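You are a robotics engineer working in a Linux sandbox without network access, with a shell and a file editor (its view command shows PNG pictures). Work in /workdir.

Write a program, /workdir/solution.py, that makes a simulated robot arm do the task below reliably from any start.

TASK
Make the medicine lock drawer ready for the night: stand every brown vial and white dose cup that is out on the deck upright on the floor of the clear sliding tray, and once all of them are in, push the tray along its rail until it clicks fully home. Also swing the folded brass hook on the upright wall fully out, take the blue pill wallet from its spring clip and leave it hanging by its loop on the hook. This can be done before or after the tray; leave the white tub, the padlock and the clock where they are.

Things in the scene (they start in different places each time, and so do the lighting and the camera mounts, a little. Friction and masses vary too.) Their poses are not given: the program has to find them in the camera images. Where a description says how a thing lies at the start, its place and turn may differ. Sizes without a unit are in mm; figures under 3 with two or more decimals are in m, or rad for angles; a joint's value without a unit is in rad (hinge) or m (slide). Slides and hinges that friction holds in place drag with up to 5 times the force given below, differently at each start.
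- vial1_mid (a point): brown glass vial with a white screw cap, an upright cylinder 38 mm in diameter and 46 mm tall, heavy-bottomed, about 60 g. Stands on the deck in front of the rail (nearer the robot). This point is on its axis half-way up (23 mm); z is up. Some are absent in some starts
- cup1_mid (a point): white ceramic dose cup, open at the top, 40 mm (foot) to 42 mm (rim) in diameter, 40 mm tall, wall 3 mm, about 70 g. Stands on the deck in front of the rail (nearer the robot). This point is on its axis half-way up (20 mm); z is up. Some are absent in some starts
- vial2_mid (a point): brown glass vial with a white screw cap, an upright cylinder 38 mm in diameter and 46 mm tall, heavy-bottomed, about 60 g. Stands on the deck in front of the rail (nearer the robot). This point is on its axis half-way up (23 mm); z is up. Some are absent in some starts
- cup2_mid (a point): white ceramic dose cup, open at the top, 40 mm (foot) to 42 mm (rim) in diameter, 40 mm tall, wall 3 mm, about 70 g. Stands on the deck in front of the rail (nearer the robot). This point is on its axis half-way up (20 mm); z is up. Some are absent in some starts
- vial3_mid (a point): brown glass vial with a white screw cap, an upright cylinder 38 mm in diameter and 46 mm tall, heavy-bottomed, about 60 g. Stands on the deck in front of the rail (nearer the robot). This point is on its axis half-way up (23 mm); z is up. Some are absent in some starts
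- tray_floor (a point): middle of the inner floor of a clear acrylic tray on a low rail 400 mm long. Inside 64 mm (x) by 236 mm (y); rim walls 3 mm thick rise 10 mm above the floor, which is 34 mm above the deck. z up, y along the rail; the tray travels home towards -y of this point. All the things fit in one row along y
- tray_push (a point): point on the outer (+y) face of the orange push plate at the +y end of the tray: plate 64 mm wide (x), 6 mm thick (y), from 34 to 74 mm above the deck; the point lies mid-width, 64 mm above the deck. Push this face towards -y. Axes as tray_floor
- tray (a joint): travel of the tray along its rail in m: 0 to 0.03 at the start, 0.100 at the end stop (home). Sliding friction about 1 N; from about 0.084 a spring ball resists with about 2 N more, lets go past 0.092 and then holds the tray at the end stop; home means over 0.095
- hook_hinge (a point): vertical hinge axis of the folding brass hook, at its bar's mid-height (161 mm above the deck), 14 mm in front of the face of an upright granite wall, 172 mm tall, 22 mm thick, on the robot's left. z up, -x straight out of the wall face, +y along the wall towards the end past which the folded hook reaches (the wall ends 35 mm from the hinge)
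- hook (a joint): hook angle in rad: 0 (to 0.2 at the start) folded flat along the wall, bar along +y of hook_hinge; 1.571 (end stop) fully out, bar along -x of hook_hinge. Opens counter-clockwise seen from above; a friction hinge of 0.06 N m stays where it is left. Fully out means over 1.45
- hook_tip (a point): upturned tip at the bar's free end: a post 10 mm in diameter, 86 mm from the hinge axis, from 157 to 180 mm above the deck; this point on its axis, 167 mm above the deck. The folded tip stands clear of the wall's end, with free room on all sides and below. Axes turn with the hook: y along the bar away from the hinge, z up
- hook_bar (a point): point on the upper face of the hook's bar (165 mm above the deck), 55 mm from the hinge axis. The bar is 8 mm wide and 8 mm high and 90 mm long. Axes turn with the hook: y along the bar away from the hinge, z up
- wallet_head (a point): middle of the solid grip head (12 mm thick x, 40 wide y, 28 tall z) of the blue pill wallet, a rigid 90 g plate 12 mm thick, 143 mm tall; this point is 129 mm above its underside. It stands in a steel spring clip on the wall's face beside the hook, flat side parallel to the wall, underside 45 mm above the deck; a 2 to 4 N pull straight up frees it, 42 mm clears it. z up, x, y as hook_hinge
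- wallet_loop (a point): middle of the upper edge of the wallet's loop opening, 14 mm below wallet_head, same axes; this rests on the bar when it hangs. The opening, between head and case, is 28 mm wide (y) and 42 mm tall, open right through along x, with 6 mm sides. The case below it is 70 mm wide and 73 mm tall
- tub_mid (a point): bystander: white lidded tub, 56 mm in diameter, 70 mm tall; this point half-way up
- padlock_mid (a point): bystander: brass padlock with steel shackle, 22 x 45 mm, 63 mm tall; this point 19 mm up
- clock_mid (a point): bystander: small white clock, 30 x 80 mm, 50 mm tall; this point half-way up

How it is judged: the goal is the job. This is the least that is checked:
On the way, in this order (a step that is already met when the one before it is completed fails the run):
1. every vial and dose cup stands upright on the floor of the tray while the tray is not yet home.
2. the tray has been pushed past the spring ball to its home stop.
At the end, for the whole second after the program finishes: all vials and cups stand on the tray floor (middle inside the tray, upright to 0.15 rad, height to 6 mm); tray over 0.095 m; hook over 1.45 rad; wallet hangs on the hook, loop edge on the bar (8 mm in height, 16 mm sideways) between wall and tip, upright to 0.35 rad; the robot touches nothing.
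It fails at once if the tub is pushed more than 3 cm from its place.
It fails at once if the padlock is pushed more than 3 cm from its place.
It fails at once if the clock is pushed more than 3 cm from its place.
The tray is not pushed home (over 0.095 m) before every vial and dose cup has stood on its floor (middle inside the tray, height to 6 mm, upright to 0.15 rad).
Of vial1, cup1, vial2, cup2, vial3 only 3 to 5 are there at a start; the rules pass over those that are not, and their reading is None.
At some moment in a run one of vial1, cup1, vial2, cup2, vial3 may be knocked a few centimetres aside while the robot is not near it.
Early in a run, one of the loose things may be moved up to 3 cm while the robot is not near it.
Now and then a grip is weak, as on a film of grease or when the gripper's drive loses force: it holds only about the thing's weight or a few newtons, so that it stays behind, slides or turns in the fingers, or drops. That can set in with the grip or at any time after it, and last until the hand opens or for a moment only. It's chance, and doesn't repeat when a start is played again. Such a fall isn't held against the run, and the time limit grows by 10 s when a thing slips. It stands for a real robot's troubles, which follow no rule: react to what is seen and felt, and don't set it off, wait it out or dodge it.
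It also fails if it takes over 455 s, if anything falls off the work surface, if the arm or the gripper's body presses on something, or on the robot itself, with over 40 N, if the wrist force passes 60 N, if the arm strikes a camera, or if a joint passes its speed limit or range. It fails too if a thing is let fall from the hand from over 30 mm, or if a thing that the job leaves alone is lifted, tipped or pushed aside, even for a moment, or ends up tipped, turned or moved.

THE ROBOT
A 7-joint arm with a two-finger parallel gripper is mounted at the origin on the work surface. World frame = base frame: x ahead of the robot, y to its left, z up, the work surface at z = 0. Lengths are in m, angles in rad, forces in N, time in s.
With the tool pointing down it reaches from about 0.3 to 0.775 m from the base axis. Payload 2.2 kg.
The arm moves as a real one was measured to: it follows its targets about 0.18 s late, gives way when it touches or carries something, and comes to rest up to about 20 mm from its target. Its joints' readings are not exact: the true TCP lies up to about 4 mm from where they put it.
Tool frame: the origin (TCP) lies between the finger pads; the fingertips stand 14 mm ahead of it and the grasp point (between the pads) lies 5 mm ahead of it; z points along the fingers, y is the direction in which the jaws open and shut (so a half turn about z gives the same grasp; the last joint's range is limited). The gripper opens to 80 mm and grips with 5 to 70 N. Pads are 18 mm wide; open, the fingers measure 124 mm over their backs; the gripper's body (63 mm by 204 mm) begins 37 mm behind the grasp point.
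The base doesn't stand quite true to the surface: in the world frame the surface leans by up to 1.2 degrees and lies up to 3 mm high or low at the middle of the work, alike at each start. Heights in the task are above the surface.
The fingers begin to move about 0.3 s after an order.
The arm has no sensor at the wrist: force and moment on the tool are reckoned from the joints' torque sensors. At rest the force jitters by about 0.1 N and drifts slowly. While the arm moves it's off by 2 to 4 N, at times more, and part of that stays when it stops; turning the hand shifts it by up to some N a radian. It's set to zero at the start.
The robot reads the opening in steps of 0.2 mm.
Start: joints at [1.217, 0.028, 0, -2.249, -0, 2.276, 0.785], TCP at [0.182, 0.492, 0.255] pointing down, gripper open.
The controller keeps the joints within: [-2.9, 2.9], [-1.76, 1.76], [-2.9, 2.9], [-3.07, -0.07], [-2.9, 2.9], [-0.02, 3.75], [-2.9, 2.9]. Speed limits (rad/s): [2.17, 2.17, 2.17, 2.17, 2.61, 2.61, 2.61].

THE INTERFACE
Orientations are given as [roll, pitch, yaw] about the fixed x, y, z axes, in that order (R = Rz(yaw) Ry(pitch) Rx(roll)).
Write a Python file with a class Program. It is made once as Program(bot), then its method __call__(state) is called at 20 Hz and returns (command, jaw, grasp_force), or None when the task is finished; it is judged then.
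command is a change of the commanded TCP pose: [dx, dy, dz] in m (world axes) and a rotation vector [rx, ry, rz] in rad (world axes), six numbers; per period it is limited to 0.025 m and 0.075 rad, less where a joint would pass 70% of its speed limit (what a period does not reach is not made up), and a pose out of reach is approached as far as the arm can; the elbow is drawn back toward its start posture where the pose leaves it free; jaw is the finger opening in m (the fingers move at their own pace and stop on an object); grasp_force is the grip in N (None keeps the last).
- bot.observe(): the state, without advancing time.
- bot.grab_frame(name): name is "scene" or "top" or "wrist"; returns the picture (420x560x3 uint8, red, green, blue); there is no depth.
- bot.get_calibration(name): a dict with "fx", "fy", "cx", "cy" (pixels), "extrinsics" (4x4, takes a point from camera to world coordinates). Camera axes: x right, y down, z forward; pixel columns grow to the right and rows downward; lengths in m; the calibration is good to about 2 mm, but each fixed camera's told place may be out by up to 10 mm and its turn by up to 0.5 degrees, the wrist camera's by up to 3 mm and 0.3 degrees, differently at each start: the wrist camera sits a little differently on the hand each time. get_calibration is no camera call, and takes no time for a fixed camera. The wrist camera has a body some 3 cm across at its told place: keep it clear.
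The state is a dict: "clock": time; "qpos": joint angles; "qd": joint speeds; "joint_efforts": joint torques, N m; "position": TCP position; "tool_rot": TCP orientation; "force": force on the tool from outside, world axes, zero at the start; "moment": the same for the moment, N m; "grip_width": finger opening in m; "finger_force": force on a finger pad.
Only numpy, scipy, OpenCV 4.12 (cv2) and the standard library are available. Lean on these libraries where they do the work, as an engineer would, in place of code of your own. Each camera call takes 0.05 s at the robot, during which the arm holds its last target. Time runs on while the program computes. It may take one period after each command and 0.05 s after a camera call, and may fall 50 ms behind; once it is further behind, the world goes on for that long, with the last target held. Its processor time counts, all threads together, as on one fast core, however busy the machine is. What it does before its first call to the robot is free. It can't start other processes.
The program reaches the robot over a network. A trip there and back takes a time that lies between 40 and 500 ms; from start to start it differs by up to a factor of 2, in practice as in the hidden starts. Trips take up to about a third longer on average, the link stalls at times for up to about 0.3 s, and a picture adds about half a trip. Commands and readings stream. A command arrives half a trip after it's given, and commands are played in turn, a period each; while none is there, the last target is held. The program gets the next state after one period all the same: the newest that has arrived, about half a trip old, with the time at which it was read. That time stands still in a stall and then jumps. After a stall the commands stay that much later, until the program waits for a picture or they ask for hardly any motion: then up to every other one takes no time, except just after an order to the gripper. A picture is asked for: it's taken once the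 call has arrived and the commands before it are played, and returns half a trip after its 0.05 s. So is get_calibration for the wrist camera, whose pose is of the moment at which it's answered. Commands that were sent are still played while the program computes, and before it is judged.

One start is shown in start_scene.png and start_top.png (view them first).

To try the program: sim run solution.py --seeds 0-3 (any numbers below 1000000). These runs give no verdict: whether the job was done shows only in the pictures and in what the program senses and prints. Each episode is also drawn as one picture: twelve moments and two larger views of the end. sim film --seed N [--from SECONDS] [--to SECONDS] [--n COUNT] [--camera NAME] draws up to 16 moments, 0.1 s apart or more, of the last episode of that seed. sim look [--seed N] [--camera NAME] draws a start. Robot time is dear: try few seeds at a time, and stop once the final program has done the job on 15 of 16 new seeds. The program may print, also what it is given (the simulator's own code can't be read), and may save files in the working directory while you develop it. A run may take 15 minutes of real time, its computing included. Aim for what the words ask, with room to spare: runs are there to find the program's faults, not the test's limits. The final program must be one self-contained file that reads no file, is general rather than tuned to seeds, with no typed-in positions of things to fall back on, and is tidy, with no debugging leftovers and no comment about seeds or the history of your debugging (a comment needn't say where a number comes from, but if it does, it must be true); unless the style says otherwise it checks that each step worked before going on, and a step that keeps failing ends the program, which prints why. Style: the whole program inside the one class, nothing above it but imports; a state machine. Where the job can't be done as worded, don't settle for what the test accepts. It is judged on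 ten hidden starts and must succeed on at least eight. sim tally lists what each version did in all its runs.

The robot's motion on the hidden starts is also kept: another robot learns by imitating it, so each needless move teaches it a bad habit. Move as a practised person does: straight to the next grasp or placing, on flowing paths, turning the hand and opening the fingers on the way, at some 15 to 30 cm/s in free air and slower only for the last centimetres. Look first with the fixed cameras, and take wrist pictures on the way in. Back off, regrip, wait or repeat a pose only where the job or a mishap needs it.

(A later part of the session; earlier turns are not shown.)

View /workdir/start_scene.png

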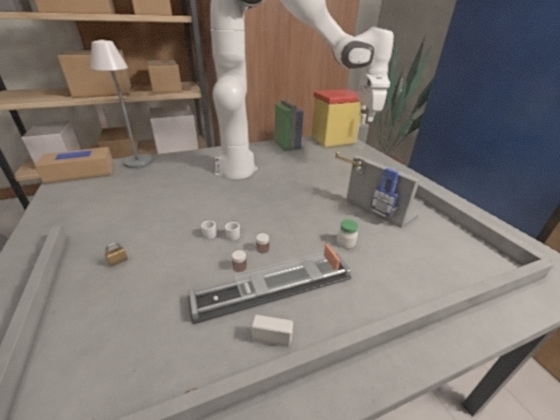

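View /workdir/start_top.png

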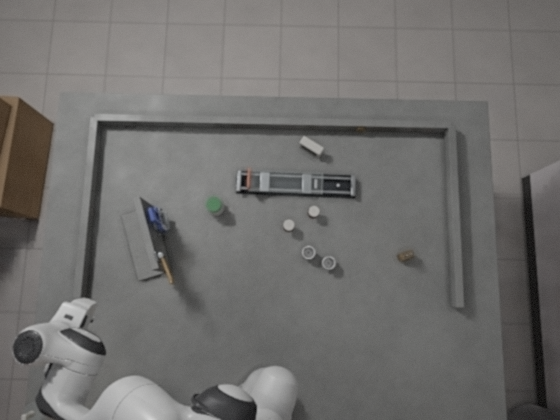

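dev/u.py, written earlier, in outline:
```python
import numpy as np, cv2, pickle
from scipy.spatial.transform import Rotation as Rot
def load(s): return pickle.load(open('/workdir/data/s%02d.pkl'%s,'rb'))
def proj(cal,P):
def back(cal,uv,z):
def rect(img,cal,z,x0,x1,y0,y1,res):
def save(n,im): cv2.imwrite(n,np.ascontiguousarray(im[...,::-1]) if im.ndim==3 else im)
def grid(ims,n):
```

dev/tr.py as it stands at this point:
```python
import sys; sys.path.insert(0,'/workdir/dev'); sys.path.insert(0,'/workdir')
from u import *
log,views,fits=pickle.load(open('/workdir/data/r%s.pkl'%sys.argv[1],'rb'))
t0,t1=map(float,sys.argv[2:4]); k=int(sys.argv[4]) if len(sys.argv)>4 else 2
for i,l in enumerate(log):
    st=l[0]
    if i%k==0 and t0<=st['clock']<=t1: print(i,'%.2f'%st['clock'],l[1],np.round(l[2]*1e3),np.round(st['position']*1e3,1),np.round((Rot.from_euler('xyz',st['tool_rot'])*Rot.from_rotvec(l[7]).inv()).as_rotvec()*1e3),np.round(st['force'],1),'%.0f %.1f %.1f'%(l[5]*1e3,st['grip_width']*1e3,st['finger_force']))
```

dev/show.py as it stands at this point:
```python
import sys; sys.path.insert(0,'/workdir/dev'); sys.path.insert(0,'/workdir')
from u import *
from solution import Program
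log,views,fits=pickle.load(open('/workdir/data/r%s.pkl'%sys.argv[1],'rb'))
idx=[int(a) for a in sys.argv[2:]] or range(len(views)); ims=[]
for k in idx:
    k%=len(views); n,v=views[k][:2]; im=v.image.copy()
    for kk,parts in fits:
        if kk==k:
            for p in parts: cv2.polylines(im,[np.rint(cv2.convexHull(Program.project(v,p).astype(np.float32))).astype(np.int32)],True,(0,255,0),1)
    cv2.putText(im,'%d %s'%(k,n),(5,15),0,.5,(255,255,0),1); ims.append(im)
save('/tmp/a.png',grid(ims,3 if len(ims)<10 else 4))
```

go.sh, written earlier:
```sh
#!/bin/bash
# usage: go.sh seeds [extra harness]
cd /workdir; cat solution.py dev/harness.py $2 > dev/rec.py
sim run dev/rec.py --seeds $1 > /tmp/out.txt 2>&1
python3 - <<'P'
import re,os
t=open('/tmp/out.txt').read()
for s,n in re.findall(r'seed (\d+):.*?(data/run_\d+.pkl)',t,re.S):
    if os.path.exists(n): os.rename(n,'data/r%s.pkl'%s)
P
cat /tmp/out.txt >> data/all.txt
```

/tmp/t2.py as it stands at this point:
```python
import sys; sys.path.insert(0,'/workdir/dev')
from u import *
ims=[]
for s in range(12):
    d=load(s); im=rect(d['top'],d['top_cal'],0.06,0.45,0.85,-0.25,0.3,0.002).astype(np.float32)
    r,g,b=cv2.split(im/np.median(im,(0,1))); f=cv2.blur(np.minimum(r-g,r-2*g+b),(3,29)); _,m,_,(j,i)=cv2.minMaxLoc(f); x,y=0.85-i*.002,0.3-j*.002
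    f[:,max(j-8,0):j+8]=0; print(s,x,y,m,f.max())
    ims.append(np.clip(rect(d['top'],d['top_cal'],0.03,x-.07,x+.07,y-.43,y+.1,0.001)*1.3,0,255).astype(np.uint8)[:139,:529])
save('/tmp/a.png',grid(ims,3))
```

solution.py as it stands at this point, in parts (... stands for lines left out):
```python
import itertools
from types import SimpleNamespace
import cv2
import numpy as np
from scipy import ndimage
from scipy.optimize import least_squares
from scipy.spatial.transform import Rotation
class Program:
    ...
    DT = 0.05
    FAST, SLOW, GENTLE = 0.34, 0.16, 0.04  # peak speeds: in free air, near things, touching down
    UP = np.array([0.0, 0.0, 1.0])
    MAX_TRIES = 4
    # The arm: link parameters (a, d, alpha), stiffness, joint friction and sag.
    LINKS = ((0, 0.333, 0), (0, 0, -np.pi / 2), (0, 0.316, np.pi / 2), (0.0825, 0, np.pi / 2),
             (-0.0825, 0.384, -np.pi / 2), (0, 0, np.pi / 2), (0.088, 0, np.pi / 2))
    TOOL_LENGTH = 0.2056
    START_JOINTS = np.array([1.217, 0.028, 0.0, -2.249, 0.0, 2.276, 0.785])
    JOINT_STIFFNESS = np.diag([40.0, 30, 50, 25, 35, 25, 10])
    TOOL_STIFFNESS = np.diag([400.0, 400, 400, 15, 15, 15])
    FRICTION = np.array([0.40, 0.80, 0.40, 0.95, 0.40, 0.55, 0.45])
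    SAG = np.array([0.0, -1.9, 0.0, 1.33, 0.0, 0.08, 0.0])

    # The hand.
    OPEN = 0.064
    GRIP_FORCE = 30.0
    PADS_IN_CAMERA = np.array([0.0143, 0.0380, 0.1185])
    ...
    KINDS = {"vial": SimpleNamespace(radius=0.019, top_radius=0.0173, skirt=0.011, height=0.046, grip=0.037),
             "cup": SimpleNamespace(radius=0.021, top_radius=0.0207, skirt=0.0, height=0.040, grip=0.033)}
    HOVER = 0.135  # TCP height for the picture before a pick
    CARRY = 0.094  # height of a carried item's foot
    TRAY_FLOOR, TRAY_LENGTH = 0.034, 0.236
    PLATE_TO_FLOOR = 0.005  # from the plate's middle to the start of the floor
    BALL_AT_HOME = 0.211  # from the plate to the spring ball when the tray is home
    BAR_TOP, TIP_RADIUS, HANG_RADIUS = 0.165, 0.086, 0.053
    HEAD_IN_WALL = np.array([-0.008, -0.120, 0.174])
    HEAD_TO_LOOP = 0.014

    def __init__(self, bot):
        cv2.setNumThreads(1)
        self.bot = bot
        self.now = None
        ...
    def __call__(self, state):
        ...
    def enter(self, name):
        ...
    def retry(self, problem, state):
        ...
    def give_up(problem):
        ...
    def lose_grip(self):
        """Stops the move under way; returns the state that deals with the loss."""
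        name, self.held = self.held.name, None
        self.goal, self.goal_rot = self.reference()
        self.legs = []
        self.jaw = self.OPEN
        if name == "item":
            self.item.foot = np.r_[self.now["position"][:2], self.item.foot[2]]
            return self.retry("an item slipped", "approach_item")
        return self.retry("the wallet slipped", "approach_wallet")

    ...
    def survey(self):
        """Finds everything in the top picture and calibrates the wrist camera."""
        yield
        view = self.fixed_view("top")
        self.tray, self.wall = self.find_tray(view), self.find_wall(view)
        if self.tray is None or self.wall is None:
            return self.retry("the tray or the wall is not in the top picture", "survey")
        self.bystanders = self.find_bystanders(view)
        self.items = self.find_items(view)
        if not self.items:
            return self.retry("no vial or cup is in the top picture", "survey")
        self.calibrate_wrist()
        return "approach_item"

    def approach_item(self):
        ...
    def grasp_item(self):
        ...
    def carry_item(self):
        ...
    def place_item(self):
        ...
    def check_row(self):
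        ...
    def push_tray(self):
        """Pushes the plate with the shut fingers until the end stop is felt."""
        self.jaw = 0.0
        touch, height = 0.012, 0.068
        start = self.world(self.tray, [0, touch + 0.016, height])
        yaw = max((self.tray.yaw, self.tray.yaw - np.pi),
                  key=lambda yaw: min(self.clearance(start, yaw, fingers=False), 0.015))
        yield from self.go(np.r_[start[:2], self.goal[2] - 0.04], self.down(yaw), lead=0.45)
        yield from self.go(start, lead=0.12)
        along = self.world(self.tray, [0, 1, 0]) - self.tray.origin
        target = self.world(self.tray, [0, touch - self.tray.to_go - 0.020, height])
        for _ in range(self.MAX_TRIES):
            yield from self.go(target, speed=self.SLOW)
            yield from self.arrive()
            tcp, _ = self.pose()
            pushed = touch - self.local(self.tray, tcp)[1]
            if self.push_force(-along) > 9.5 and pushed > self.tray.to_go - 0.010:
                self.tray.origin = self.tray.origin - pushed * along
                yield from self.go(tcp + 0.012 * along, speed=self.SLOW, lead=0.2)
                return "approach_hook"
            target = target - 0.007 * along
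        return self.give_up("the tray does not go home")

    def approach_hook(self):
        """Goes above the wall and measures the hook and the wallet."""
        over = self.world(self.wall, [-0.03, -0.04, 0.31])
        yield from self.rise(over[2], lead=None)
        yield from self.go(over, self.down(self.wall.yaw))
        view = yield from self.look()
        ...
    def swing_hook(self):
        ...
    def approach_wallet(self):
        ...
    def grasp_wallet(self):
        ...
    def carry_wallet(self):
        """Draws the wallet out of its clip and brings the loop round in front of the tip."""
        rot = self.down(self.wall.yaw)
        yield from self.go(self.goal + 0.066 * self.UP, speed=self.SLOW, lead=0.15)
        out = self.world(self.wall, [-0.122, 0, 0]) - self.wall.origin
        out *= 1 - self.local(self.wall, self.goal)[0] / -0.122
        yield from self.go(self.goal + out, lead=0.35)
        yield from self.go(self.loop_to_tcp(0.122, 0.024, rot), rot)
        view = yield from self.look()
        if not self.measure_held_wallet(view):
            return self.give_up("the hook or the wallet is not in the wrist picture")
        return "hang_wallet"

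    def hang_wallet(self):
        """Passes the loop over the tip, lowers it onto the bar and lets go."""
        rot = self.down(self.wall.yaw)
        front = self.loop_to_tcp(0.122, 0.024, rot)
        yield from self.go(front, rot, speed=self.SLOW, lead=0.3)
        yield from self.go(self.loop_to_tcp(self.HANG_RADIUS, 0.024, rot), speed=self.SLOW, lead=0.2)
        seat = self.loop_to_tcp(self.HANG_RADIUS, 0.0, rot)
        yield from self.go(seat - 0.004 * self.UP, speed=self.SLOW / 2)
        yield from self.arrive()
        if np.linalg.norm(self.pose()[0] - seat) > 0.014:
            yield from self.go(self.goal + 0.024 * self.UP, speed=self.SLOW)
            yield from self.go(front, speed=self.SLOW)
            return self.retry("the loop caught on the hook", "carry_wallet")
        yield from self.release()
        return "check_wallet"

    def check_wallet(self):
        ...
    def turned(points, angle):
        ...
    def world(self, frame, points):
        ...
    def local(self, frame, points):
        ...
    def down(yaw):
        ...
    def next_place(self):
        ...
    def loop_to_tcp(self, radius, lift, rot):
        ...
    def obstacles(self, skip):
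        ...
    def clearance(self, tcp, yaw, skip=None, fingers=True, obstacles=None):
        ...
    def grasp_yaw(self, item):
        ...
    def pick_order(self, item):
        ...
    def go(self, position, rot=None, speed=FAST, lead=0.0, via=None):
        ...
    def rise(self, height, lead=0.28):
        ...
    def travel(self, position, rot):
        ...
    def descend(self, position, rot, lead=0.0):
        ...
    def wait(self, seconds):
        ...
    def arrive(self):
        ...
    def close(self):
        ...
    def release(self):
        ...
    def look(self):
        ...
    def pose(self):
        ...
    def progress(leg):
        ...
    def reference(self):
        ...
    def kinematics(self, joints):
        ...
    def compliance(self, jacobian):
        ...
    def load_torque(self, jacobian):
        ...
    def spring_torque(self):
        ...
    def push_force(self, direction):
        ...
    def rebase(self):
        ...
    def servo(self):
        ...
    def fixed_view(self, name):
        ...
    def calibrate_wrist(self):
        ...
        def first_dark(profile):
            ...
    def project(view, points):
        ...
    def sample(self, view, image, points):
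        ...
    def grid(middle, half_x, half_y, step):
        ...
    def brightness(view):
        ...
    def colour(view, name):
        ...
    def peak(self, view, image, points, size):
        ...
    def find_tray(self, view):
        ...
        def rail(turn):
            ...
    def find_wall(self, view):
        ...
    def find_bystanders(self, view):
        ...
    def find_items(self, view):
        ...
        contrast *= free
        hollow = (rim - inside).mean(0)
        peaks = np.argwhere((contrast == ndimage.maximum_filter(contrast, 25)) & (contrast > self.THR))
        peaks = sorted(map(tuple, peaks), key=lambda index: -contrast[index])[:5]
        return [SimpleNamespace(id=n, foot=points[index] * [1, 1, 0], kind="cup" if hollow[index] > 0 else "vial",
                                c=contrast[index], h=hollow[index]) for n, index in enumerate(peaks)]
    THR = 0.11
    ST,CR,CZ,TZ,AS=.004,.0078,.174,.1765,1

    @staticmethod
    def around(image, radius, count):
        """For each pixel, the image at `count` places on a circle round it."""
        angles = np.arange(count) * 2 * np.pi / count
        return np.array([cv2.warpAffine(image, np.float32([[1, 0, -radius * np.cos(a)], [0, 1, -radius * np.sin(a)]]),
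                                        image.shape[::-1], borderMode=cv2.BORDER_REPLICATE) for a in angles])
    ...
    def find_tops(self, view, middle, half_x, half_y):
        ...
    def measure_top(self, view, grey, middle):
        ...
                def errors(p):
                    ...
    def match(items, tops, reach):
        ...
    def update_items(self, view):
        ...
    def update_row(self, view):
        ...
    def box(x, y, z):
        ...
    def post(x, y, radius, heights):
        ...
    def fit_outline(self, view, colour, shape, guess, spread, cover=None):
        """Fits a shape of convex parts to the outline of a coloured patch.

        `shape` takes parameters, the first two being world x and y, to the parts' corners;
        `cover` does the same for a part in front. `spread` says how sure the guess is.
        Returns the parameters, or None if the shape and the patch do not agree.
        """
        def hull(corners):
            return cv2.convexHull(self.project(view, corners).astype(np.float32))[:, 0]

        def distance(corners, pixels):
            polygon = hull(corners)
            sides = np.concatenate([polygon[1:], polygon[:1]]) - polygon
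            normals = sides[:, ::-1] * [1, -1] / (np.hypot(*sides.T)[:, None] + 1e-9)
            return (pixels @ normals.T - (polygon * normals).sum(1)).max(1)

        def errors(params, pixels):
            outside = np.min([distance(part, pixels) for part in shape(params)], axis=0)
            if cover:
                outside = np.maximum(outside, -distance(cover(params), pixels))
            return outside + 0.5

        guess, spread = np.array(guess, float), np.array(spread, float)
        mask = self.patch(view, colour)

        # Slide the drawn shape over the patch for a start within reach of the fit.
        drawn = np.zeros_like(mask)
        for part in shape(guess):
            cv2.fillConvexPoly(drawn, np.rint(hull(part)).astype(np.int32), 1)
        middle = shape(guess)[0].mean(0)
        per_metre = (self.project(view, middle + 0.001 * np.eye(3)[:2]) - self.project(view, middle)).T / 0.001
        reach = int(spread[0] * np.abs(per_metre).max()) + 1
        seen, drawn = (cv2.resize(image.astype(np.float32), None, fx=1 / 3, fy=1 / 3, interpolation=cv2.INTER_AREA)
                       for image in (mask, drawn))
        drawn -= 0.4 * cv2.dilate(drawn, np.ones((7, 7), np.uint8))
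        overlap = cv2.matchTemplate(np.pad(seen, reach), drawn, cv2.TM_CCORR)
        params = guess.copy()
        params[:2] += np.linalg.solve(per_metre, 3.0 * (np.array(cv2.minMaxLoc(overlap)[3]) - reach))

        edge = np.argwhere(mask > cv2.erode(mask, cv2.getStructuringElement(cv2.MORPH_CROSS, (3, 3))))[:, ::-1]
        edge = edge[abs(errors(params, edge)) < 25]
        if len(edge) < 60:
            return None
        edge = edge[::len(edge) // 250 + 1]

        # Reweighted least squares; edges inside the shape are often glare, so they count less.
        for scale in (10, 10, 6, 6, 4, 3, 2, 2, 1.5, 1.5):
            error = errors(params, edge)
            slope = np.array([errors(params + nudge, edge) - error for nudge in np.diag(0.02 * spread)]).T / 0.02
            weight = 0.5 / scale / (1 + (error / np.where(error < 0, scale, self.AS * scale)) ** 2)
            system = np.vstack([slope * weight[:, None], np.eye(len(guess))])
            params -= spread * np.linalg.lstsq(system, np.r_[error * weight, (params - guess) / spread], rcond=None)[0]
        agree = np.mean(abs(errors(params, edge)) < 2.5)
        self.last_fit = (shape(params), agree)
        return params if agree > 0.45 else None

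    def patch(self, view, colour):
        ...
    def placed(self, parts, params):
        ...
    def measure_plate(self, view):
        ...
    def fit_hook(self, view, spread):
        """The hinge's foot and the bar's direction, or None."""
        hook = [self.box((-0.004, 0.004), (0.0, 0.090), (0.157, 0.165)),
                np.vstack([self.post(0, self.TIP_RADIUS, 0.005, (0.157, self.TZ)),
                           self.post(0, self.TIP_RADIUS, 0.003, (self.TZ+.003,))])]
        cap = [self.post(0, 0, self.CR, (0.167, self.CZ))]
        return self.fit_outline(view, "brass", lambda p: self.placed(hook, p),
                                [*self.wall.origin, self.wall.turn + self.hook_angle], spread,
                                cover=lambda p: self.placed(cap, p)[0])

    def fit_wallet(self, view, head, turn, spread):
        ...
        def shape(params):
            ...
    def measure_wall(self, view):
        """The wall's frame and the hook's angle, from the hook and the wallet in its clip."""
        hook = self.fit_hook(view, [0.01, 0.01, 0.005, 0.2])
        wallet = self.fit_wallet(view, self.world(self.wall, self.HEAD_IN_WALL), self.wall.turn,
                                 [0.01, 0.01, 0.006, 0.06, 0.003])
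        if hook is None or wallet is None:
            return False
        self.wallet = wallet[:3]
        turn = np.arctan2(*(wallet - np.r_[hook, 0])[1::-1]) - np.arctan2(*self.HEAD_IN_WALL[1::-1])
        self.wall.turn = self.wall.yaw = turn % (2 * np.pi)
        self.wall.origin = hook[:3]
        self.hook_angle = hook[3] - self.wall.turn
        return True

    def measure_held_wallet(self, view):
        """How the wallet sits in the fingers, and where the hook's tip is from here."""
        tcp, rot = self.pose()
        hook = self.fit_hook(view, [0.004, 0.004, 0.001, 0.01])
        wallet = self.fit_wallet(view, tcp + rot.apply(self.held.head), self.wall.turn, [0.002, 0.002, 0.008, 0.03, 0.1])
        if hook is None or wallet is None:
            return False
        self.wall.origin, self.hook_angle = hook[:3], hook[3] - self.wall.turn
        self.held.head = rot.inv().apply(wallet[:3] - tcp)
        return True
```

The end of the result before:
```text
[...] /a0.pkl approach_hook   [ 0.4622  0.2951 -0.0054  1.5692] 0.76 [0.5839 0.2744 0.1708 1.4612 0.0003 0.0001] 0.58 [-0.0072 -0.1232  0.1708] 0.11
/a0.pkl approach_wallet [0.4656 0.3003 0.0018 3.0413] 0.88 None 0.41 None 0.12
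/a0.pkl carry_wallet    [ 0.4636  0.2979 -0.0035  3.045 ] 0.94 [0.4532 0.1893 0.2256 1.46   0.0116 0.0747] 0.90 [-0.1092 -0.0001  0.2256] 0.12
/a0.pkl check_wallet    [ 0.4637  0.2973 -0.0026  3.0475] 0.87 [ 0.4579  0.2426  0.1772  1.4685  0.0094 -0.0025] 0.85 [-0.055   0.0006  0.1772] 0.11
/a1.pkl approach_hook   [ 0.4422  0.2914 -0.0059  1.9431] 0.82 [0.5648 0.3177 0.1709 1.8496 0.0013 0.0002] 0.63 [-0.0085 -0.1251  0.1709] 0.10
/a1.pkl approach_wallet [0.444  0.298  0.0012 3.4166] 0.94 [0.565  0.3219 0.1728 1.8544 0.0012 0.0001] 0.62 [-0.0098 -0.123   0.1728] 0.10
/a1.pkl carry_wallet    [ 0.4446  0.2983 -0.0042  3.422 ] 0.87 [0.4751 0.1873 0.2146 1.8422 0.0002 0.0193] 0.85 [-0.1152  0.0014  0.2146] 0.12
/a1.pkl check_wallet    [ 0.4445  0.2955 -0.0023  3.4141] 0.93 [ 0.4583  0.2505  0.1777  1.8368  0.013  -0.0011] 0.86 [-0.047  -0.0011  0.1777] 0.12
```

```bash
cd /workdir; python3 - <<'E'
s=open('solution.py').read()
s=s.replace("    ST,CR,CZ,TZ,AS=.004,.0078,.174,.1765,1\n","").replace("self.ST","0.004").replace("self.CR","0.0078").replace("self.CZ","0.174").replace("self.TZ+.003","0.183").replace("self.TZ","0.180")
s=s.replace("(error / np.where(error < 0, scale, self.AS * scale)) ** 2","(error / scale) ** 2").replace("        # Reweighted least squares; edges inside the shape are often glare, so they count less.\n","        # Reweighted least squares, ever less tolerant of the false edges that glare makes.\n")
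s=s.replace('''        agree = np.mean(abs(errors(params, edge)) < 2.5)
        self.last_fit = (shape(params), agree)
        return params if agree > 0.45 else None''','''        error = errors(params, edge)
        self.last_fit = (shape(params), np.mean(abs(error) < 2.5) + round(100 * np.mean(error > 4)))
        return params if np.mean(abs(error) < 2.5) > 0.3 and np.mean(error > 4) < 0.2 else None''')
s=s.replace("[-0.008, -0.120, 0.174]","[-0.0085, -0.124, 0.174]").replace("[0.01, 0.01, 0.006, 0.06, 0.003])","[0.01, 0.01, 0.002, 0.06, 0.003, 0.003])").replace("[0.002, 0.002, 0.008, 0.03, 0.1])","[0.003, 0.003, 0.008, 0.03, 0.1, 0.05])")
s=s.replace("0.122, 0.024","0.122, 0.026").replace("HANG_RADIUS, 0.024","HANG_RADIUS, 0.026")
s=s.replace("[0.40, 0.80, 0.40, 0.95, 0.40, 0.55, 0.45]","[0.28, 0.80, 0.28, 0.95, 0.40, 0.55, 0.45]")
open('solution.py','w').write(s)
E
cat > dev/droptest.py <<'E'

Rec=Program
class Program(Rec):
    where=[0.10,0.055,0.035,0.015,0.004]; opening=0; dropped=False
    def lose_grip(s):
        name,s.held=s.held.name,None
        s.goal,s.goal_rot=s.reference(); s.legs=[]; s.lost=np.array(s.now['position']); s.name_=name; s.dropped=False
        return 'peek'
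    def peek(s):
        s.jaw=.064
        if s.name_=='item':
            yield from s.go(np.r_[s.lost[:2],.2]); yield from s.look()
            s.items.remove(s.item); s.where=s.where[1:]
            return 'approach_item' if s.items else 'approach_hook'
        yield from s.go(s.world(s.wall,[-.14,-.04,.27])); yield from s.look()
    def update_row(s,v): return []
    def __call__(s,st):
        r=super().__call__(st)
        if r is None: return r
        if s.held and not s.dropped:
            p=s.reference()[0]
            if (s.held.name=='item' and abs(s.local(s.tray,p)[0])<s.where[0] and p[2]>.11) or (s.held.name=='wallet' and s.local(s.wall,p)[0]<-.10):
                s.dropped=True; s.opening=3
        if s.opening: s.opening-=1; return r[0],0.05,r[2]
        return r
E
dev/go.sh 2-3 dev/droptest.py; grep -v "tops\|look err" /tmp/out.txt
```

```text
seed 2: stopped at 0.00 s: the program stopped with an error, or used up its computing time (0.0 s)
  peaks (forces smoothed over 0.04 s; joint_speed as a share of its limit): {'wrist_N': 0.0, 'joint_speed': 0.0}
  printed:
    Traceback (most recent call last):
      File "/workdir/dev/rec.py", line 57
        self.joints = 0.004ART_JOINTS.copy()
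                          ^
    SyntaxError: invalid decimal literal
seed 3: stopped at 0.00 s: the program stopped with an error, or used up its computing time (0.0 s)
  peaks (forces smoothed over 0.04 s; joint_speed as a share of its limit): {'wrist_N': 0.0, 'joint_speed': 0.0}
  printed:
    Traceback (most recent call last):
      File "/workdir/dev/rec.py", line 57
        self.joints = 0.004ART_JOINTS.copy()
                          ^
    SyntaxError: invalid decimal literal
2 run
```

```bash
cd /workdir; sed -i 's/0.004ART_JOINTS/self.START_JOINTS/' solution.py; sed -i 's#^sim run#python3 -m py_compile dev/rec.py || exit 1\nsim run#' dev/go.sh; dev/go.sh 2-3 dev/droptest.py; grep -v "tops\|look err" /tmp/out.txt | cut -c1-150
```

```text
seed 2: ran (53.99 s, 0.78 s of it while the program computed)
  peaks (forces smoothed over 0.04 s; joint_speed as a share of its limit): {'wrist_N': 33.61, 'joint_speed': 0.52}
  printed:
    data/run_219603554008.pkl
    0.0 approach_item err [-0.1 -0.3 -2.4] w 80.6 F [0. 0. 0.]
    6.9 grasp_item err [0. 0. 0.] w 64.0 F [-0.7 -1.4  0.6]
    9.7 carry_item err [0. 0. 0.] w 37.5 F [-0.9 -1.1 -0.5]
         fit [ 0.6792 -0.0641 -0.0004 -0.0262] d [-0.0088 -0.0101 -0.0004 -0.0162] 0.76
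    11.8 place_item err [0. 0. 0.] w 0.5 F [-0.5 -1.3  0.3]
    11.9 peek err [0.5 0.4 0.6] w 0.5 F [-0.5 -1.2  0.1]
    13.5 approach_item err [0. 0. 0.] w 64.0 F [ 0.1 -1.2 -0.1]
    15.5 grasp_item err [0. 0. 0.] w 64.0 F [-0.1  1.2 -0.5]
    17.6 carry_item err [0. 0. 0.] w 37.5 F [-1.2 -0.9 -2.2]
         fit [ 0.6787 -0.0638 -0.0011 -0.0242] d [-0.0005  0.0004 -0.0007 -0.0142] 0.78
    19.9 place_item err [0. 0. 0.] w 0.5 F [-0.3  0.3 -1.2]
    19.9 peek err [ 0.  -0.1  0.4] w 0.5 F [-0.2  0.3 -1.2]
    21.5 approach_item err [0. 0. 0.] w 64.0 F [ 0.6  1.3 -1.1]
    23.6 grasp_item err [0. 0. 0.] w 64.0 F [-0.6 -0.7  1.1]
    25.6 carry_item err [0. 0. 0.] w 40.6 F [-0.4 -0.4 -1.5]
         fit [ 0.6781 -0.0641 -0.0009 -0.0212] d [-0.0006 -0.0003  0.0002 -0.0112] 0.74
    28.1 place_item err [0. 0. 0.] w 2.5 F [-0.3  0.1  0.2]
    28.1 peek err [0.1 0.2 0.4] w 0.9 F [-0.2  0.1  0.2]
    29.8 approach_item err [0. 0. 0.] w 64.0 F [-1.1 -0.6  0.6]
    32.6 grasp_item err [0. 0. 0.] w 64.0 F [ 0.7  0.4 -1.3]
    34.6 carry_item err [0. 0. 0.] w 40.6 F [ 0.8 -1.3 -1.9]
         fit [ 0.678  -0.0637 -0.0015 -0.0228] d [-0.0001  0.0004 -0.0005 -0.0128] 0.70
    37.5 place_item err [0. 0. 0.] w 39.7 F [ 0.3  1.2 -0.4]
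    the item met something above the tray floor: trying again
    39.0 carry_item err [ 3.6 -3.9 61.9] w 39.7 F [-7.4  1.5 33.5]
         fit [ 0.6781 -0.0636 -0.0015 -0.0202] d [ 0.0001  0.0001  0.     -0.0102] 0.68
    40.6 place_item err [0. 0. 0.] w 39.7 F [ 1.  -0.5  0. ]
    the item met something above the tray floor: trying again
    42.1 carry_item err [ 2.1 -2.5 62. ] w 39.7 F [-7.6  0.9 31.8]
         fit [ 0.678  -0.0636 -0.0012 -0.022 ] d [-0.0001  0.      0.0003 -0.012 ] 0.73
    43.7 place_item err [0. 0. 0.] w 39.7 F [ 0.3 -1.3 -0.7]
    the item met something above the tray floor: trying again
    45.1 carry_item err [ 1.9 -1.6 61.8] w 39.7 F [-9.3  0.6 32.2]
         fit [ 0.678  -0.0637 -0.0013 -0.0208] d [ 0.     -0.0001 -0.0001 -0.0108] 1.73
    46.8 place_item err [0. 0. 0.] w 39.7 F [ 0.5 -0.3 -0.7]
    the item met something above the tray floor: trying again
    48.2 carry_item err [ 2.3 -0.8 61.9] w 39.7 F [-7.6  0.6 32.1]
         fit [ 0.678  -0.0636 -0.0013 -0.0215] d [ 0.      0.0001  0.     -0.0115] 1.70
    49.8 place_item err [0. 0. 0.] w 39.7 F [ 1.2  0.2 -1.4]
    Giving up: the item met something above the tray floor
    51.2 None err [ 2.4 -0.5 61.9] w 39.7 F [-7.5  1.1 31.7]
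seed 3: ran (46.53 s, 0.77 s of it while the program computed)
  peaks (forces smoothed over 0.04 s; joint_speed as a share of its limit): {'wrist_N': 2.96, 'joint_speed': 0.56}
  printed:
    data/run_219603491295.pkl
    0.0 approach_item err [-0.1 -0.3 -2.4] w 80.6 F [0. 0. 0.]
    6.9 grasp_item err [0. 0. 0.] w 64.0 F [-0.1  0.1  0.2]
    9.2 carry_item err [0. 0. 0.] w 37.5 F [-1.4 -0.3 -2.3]
         fit [ 0.6664  0.1031 -0.     -0.0322] d [ 0.0004 -0.0009 -0.     -0.0222] 0.97
    11.8 place_item err [0. 0. 0.] w 0.5 F [-2.6 -0.6 -3.6]
    11.8 peek err [-0.   0.1  0.4] w 0.5 F [-2.7 -0.7 -3.6]
    13.6 approach_item err [0. 0. 0.] w 64.0 F [-0.9 -0.1 -4. ]
    17.4 grasp_item err [0. 0. 0.] w 64.0 F [-2.3 -0.3 -1.6]
    19.6 carry_item err [0. 0. 0.] w 37.5 F [-1.3 -1.  -1.3]
    22.6 peek err [-16.4 -42.8   3.6] w 23.6 F [-1.3 -1.1 -1.4]
    24.4 approach_item err [0. 0. 0.] w 64.0 F [-1.1  0.4 -0.3]
    26.5 grasp_item err [0. 0. 0.] w 64.0 F [ 0.2  0.7 -3.6]
    28.8 carry_item err [0. 0. 0.] w 41.1 F [-1.7 -1.1 -2.3]
         fit [ 0.6669  0.1034  0.0011 -0.0228] d [ 0.0005  0.0003  0.0011 -0.0128] 4.79
    31.3 place_item err [0. 0. 0.] w 1.8 F [-1.7 -0.3 -1. ]
    31.4 peek err [0.  0.1 0.4] w 0.7 F [-1.7 -0.2 -1. ]
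    33.2 approach_item err [0. 0. 0.] w 64.0 F [-0.8 -1.1 -1.7]
    36.1 grasp_item err [0. 0. 0.] w 64.0 F [ 0.1 -0.8 -0.7]
    38.2 carry_item err [0. 0. 0.] w 41.3 F [-2.3 -0.9 -2.3]
    39.4 peek err [-69.6 -92.9 -56.8] w 25.7 F [-0.   1.5 -3.9]
    41.4 approach_item err [0. 0. 0.] w 64.0 F [-0.4 -0.9 -1.4]
    Giving up: item not seen
    43.4 None err [0. 0. 0.] w 64.0 F [-1.3 -1.2 -1.8]
seed 2 drawn, picture: /workdir/pics/film_21_2.png
seed 3 drawn, picture: /workdir/pics/film_21_3.png
2 run
```

```bash
cd /workdir; cp data/r2.pkl data/d2.pkl; cp data/r3.pkl data/d3.pkl; python3 - <<'E'
import sys; sys.path.insert(0,'/workdir/dev')
from u import *
ims=[]
for f in ('d2','d3'):
    log,views,fits=pickle.load(open('/workdir/data/%s.pkl'%f,'rb'))
    for k,v in enumerate(views):
        if v[0]=='peek' or k>=len(views)-3 and v[0]!='top': im=v[1].image.copy(); cv2.putText(im,'%s %d %s'%(f,k,v[0]),(5,15),0,.5,(255,255,0),1); ims.append(im)
save('/tmp/a.png',grid(ims,4))
E
python3 dev/tr.py 3 38.1 39.6 2
```

View /tmp/a.png

```text
560 38.19 grasp_item [ 468. -173.   31.] [ 468.8 -173.    29.7] [-3.  4.  1.] [-2.2 -1.  -2.2] 0 41.3 30.0
562 38.25 carry_item [ 469. -173.   30.] [ 468.8 -173.    29.7] [ 0.  0. -0.] [-2.3 -0.9 -2.3] 0 41.3 30.0
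564 38.37 carry_item [ 469. -173.   36.] [ 468.8 -173.    29.7] [ 1. -0. -0.] [-2.4 -0.8 -3.8] 0 40.4 9.5
566 38.48 carry_item [ 469. -173.   52.] [ 468.8 -173.    29.7] [ 1. -0. -1.] [-2.1 -1.1 -2.5] 0 40.6 1.8
568 38.58 carry_item [ 469. -173.   76.] [ 468.8 -172.9   29.7] [ 2. -1. -1.] [-2.1 -1.1 -2.5] 0 40.6 1.8
570 38.69 carry_item [ 469. -173.  100.] [ 468.8 -172.9   29.7] [ 2. -1. -1.] [-2.  -1.1 -2.4] 0 40.6 1.8
572 38.79 carry_item [ 471. -170.  118.] [ 468.8 -172.9   29.7] [ 3. -1. -2.] [-2.  -1.2 -2.4] 0 40.6 1.8
574 38.88 carry_item [ 477. -163.  126.] [ 468.8 -172.9   29.7] [ 3. -1. -2.] [-2.  -1.2 -2.4] 0 40.6 1.8
576 38.96 carry_item [ 486. -152.  126.] [ 468.8 -172.9   29.7] [ 3. -1. -2.] [-2.3 -0.9 -2.4] 0 40.6 1.8
578 39.08 carry_item [ 499. -136.  126.] [ 469.1 -173.    30.2] [ 3. -2. -2.] [-2.3 -0.7 -3.2] 0 40.6 1.8
580 39.14 carry_item [ 516. -116.  126.] [ 469.8 -173.2   32.1] [ 2. -3. -2.] [-1.3 -0.6 -4. ] 0 40.6 1.8
582 39.23 carry_item [535. -93. 126.] [ 471.1 -173.3   39. ] [ 4. -2. -2.] [-2.  -1.  -4.9] 0 40.9 1.8
584 39.38 peek [545. -81. 127.] [ 475.6 -173.6   69.6] [ 8. -0. -1.] [-0.   1.5 -3.9] 64 25.7 0.0
586 39.48 peek [542. -85. 129.] [ 478.2 -173.3   96.2] [ 8. -3. -1.] [-0.6  0.4 -3.7] 64 6.4 0.0
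588 39.56 peek [534. -95. 138.] [ 480.2 -171.8  114.5] [ 8. -5. -2.] [-1.9 -0.9 -0.8] 64 1.4 0.0
```

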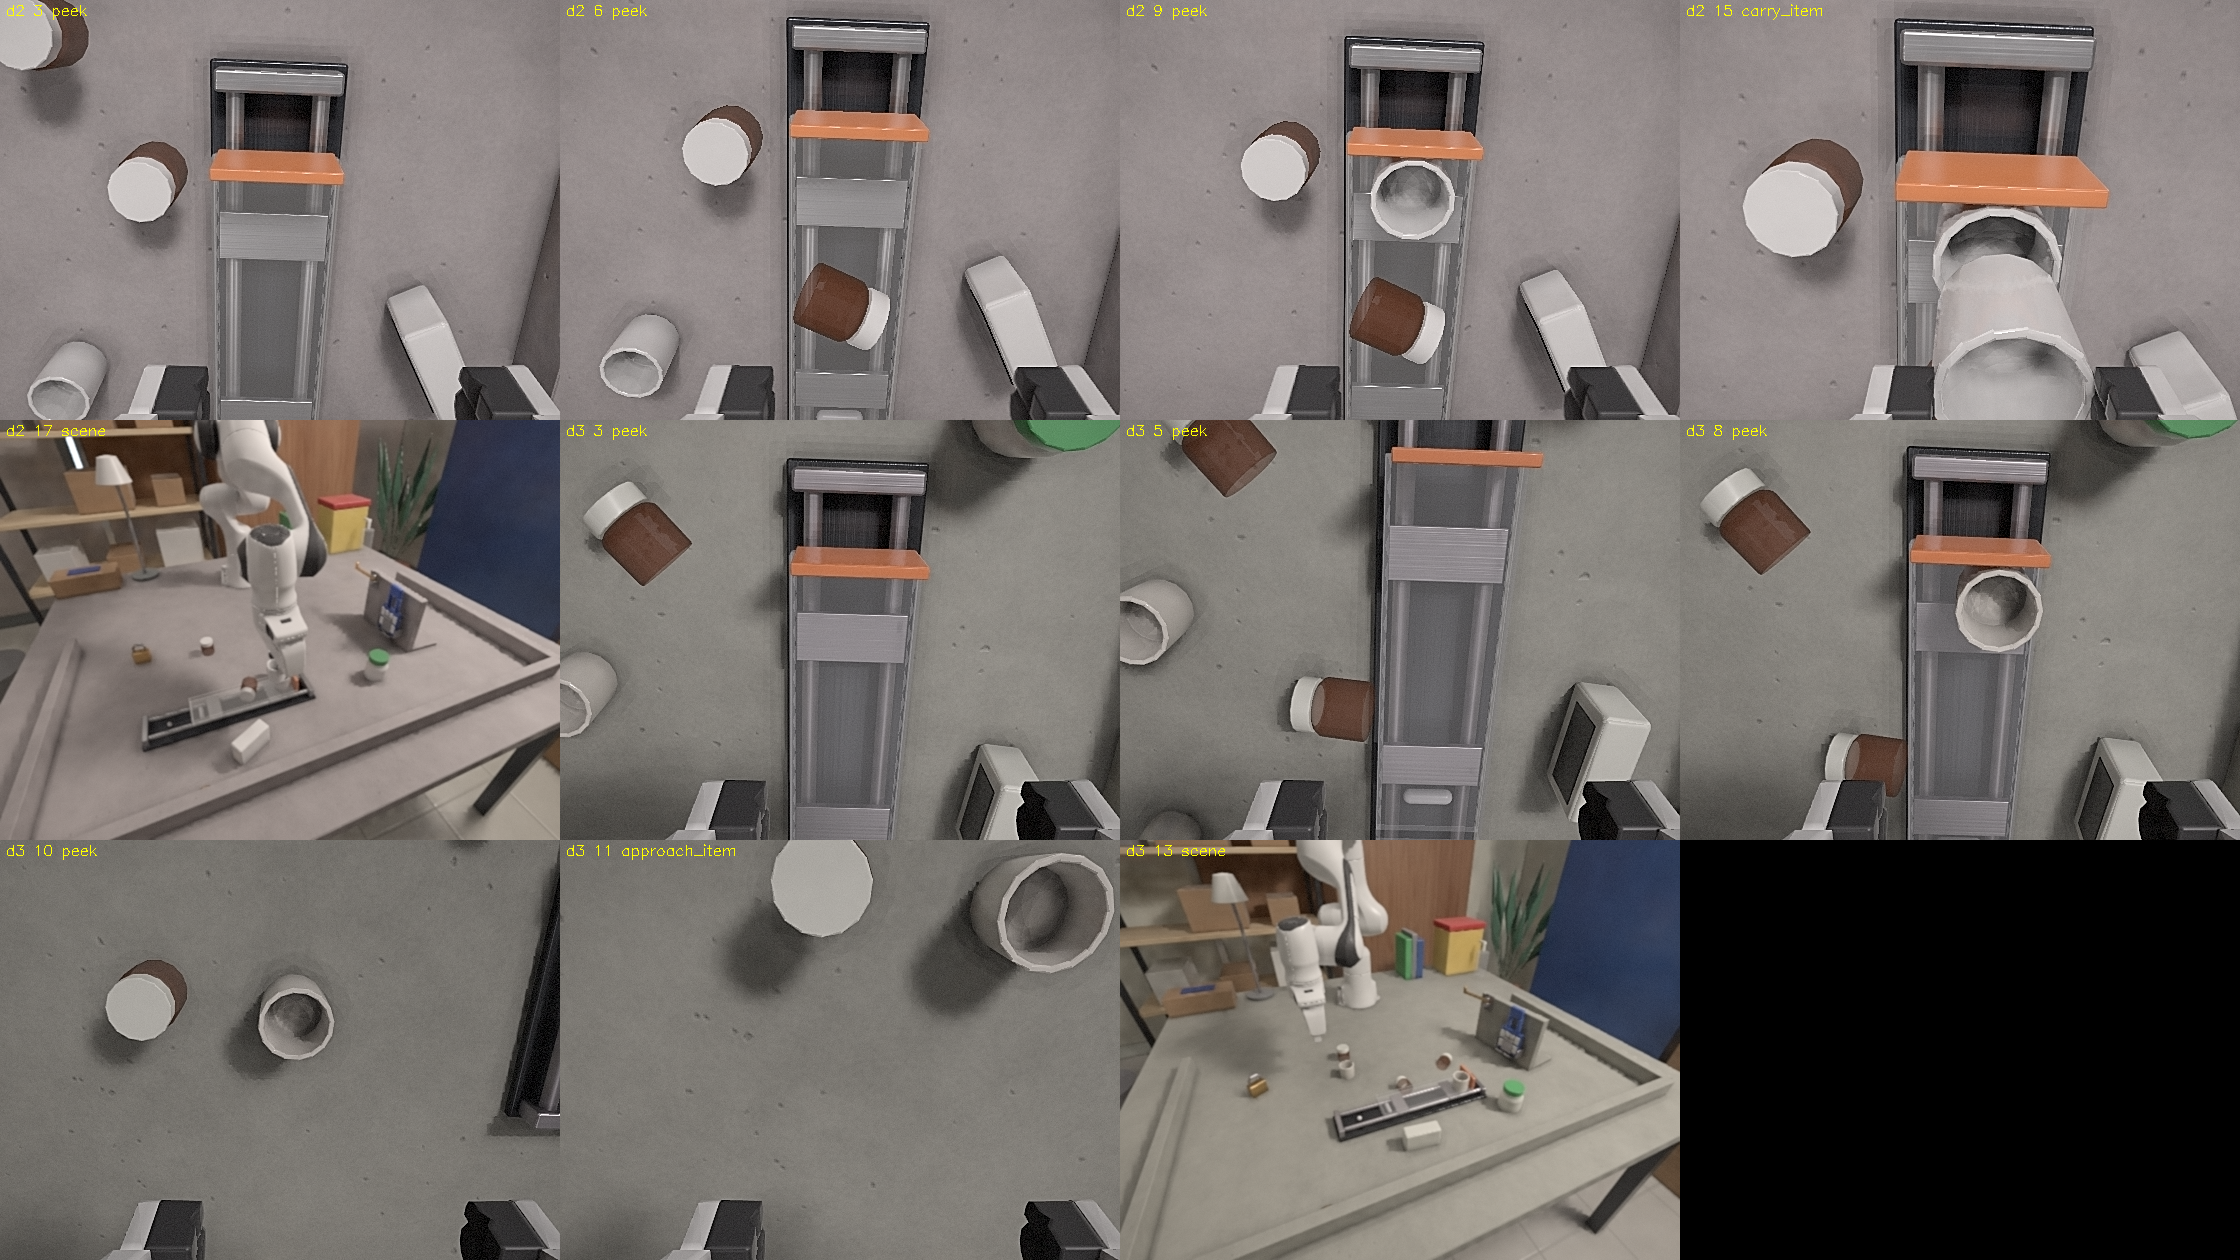

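```bash
cd /workdir; sed -n '/^seed 3/,$p' /tmp/out.txt | grep -v "look err\|fit" | cut -c1-170; python3 dev/show.py 3 0 4 9 -2
```

View /tmp/a.png

```text
seed 3: ran (46.53 s, 0.77 s of it while the program computed)
  peaks (forces smoothed over 0.04 s; joint_speed as a share of its limit): {'wrist_N': 2.96, 'joint_speed': 0.56}
  printed:
    data/run_219603491295.pkl
    0.0 approach_item err [-0.1 -0.3 -2.4] w 80.6 F [0. 0. 0.]
         tops [('vial', [561.5, 20.4, -2.2]), ('cup', [488.5, 10.4, -1.8])]
    6.9 grasp_item err [0. 0. 0.] w 64.0 F [-0.1  0.1  0.2]
    9.2 carry_item err [0. 0. 0.] w 37.5 F [-1.4 -0.3 -2.3]
    11.8 place_item err [0. 0. 0.] w 0.5 F [-2.6 -0.6 -3.6]
    11.8 peek err [-0.   0.1  0.4] w 0.5 F [-2.7 -0.7 -3.6]
    13.6 approach_item err [0. 0. 0.] w 64.0 F [-0.9 -0.1 -4. ]
         tops [('vial', [542.4, -374.2, -4.0])]
    17.4 grasp_item err [0. 0. 0.] w 64.0 F [-2.3 -0.3 -1.6]
    19.6 carry_item err [0. 0. 0.] w 37.5 F [-1.3 -1.  -1.3]
    22.6 peek err [-16.4 -42.8   3.6] w 23.6 F [-1.3 -1.1 -1.4]
    24.4 approach_item err [0. 0. 0.] w 64.0 F [-1.1  0.4 -0.3]
         tops [('cup', [489.0, 8.5, -1.7])]
    26.5 grasp_item err [0. 0. 0.] w 64.0 F [ 0.2  0.7 -3.6]
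    28.8 carry_item err [0. 0. 0.] w 41.1 F [-1.7 -1.1 -2.3]
    31.3 place_item err [0. 0. 0.] w 1.8 F [-1.7 -0.3 -1. ]
    31.4 peek err [0.  0.1 0.4] w 0.7 F [-1.7 -0.2 -1. ]
    33.2 approach_item err [0. 0. 0.] w 64.0 F [-0.8 -1.1 -1.7]
         tops [('vial', [387.7, -162.2, -3.3]), ('cup', [468.5, -173.4, -1.5])]
    36.1 grasp_item err [0. 0. 0.] w 64.0 F [ 0.1 -0.8 -0.7]
    38.2 carry_item err [0. 0. 0.] w 41.3 F [-2.3 -0.9 -2.3]
    39.4 peek err [-69.6 -92.9 -56.8] w 25.7 F [-0.   1.5 -3.9]
    41.4 approach_item err [0. 0. 0.] w 64.0 F [-0.4 -0.9 -1.4]
         tops [('cup', [474.4, -174.0, -3.9]), ('vial', [389.9, -162.6, -5.3])]
    Giving up: item not seen
    43.4 None err [0. 0. 0.] w 64.0 F [-1.3 -1.2 -1.8]
seed 2 drawn, picture: /workdir/pics/film_21_2.png
seed 3 drawn, picture: /workdir/pics/film_21_3.png
2 run
```

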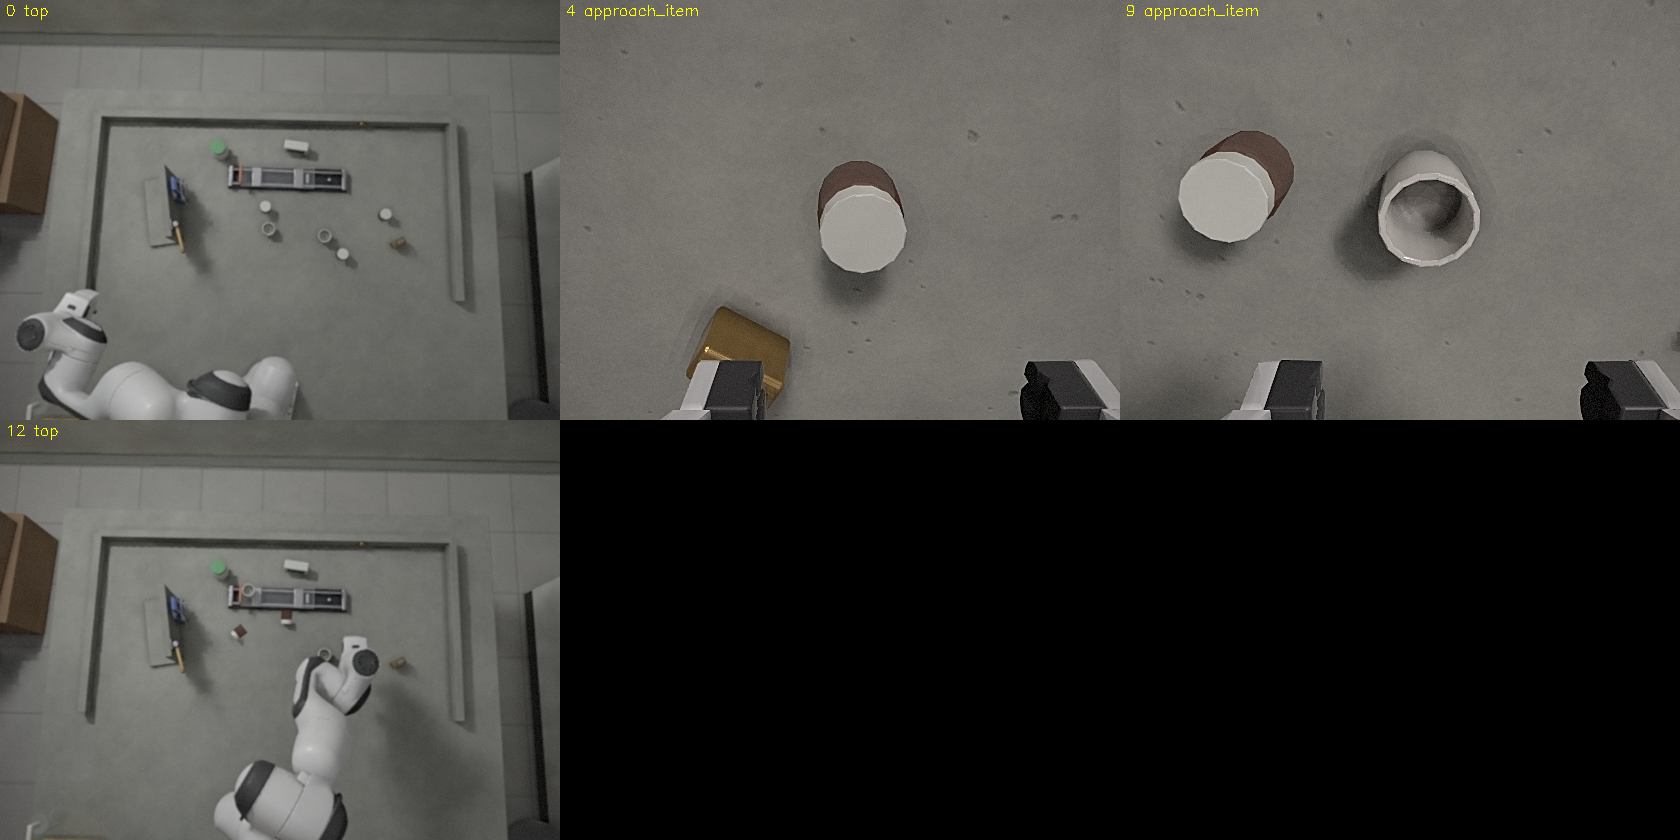

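```bash
cd /workdir; python3 - <<'E'
import sys; sys.path.insert(0,'/workdir/dev'); sys.path.insert(0,'/workdir')
from u import *
from solution import Program
from types import SimpleNamespace as NS
P=Program(None)
log,views,fits=pickle.load(open('/workdir/data/a1.pkl','rb'))
n,v,st,pk=views[11]; P.tray=pickle.loads(pk)[0]; P.measure_plate(v); print(P.tray)
ims=[]
for z in (.034,.044):
    g=P.world(P.tray,P.grid([0,-.12,z],.05,.15,.00025)); im=cv2.remap(v.image,P.project(v,g).astype(np.float32),None,cv2.INTER_CUBIC)
    for y in (0,-.003,-.239,-.242): im[::6,int((y+.27)/.00025)]=(255,255,0)
    ims.append(im)
save('/tmp/a.png',np.vstack(ims))
def ik(p,R,q):
    for k in range(300):
        pp,RR,J=fk(q); e=np.r_[p-pp,(R*Rot.from_matrix(RR).inv()).as_rotvec()]; e*=min(1,.05/np.linalg.norm(e)); Ji=np.linalg.pinv(J)
        q=q+Ji@e+(np.eye(7)-Ji@J)@(np.eye(7)[2]*-q[2])*.05
    return q
for p,yaw,t in [((.4,0,.035),1.57,1.1),((.45,-.2,.035),1.57,1.1),((.36,.1,.035),1.57,1.1),((.46,.2,.2),1.57,1.3),((.38,.27,.2),1.5,1.3),((.55,.1,.2),1.9,1.3),((.48,.28,.18),1.9,1.3)]:
    q=ik(np.array(p)+[0,0,.1],P.down(yaw),P.START_JOINTS.copy()); R=P.down(yaw)*Rot.from_euler('y',t); print(p,ik(np.array(p),R,q),R.apply([1,0,0]))
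E
```

View /tmp/a.png

```text
namespace(origin=array([ 0.7097, -0.0398, -0.0002]), turn=np.float64(-0.034999999999999754), yaw=np.float64(1.5357963267948969), to_go=np.float64(0.07699999999999993))
(0.4, 0, 0.035) [-0.3638  0.5525 -0.     -2.3538  1.1101  1.9469 -2.1197] [0.0004 0.4536 0.8912]
(0.45, -0.2, 0.035) [-0.6937  0.792   0.0005 -1.8415  0.7624  1.6907 -1.9693] [0.0004 0.4536 0.8912]
(0.36, 0.1, 0.035) [-0.1248  0.4768 -0.0004 -2.5345  1.3825  2.0211 -2.2125] [0.0004 0.4536 0.8912]
(0.46, 0.2, 0.2) [ 0.0535  0.2358 -0.0002 -2.389   1.4808  1.8321 -1.8202] [0.0002 0.2675 0.9636]
(0.38, 0.27, 0.2) [ 0.2848  0.0675 -0.0004 -2.6304  1.7758  1.9665 -1.9049] [0.0189 0.2668 0.9636]
(0.55, 0.1, 0.2) [-0.1544  0.5891  0.     -1.8101  1.0311  1.4649 -1.7103] [-0.0865  0.2531  0.9636]
(0.48, 0.28, 0.18) [ 0.1911  0.4707  0.     -2.0767  1.3052  1.7188 -1.7611] [-0.0865  0.2531  0.9636]
```

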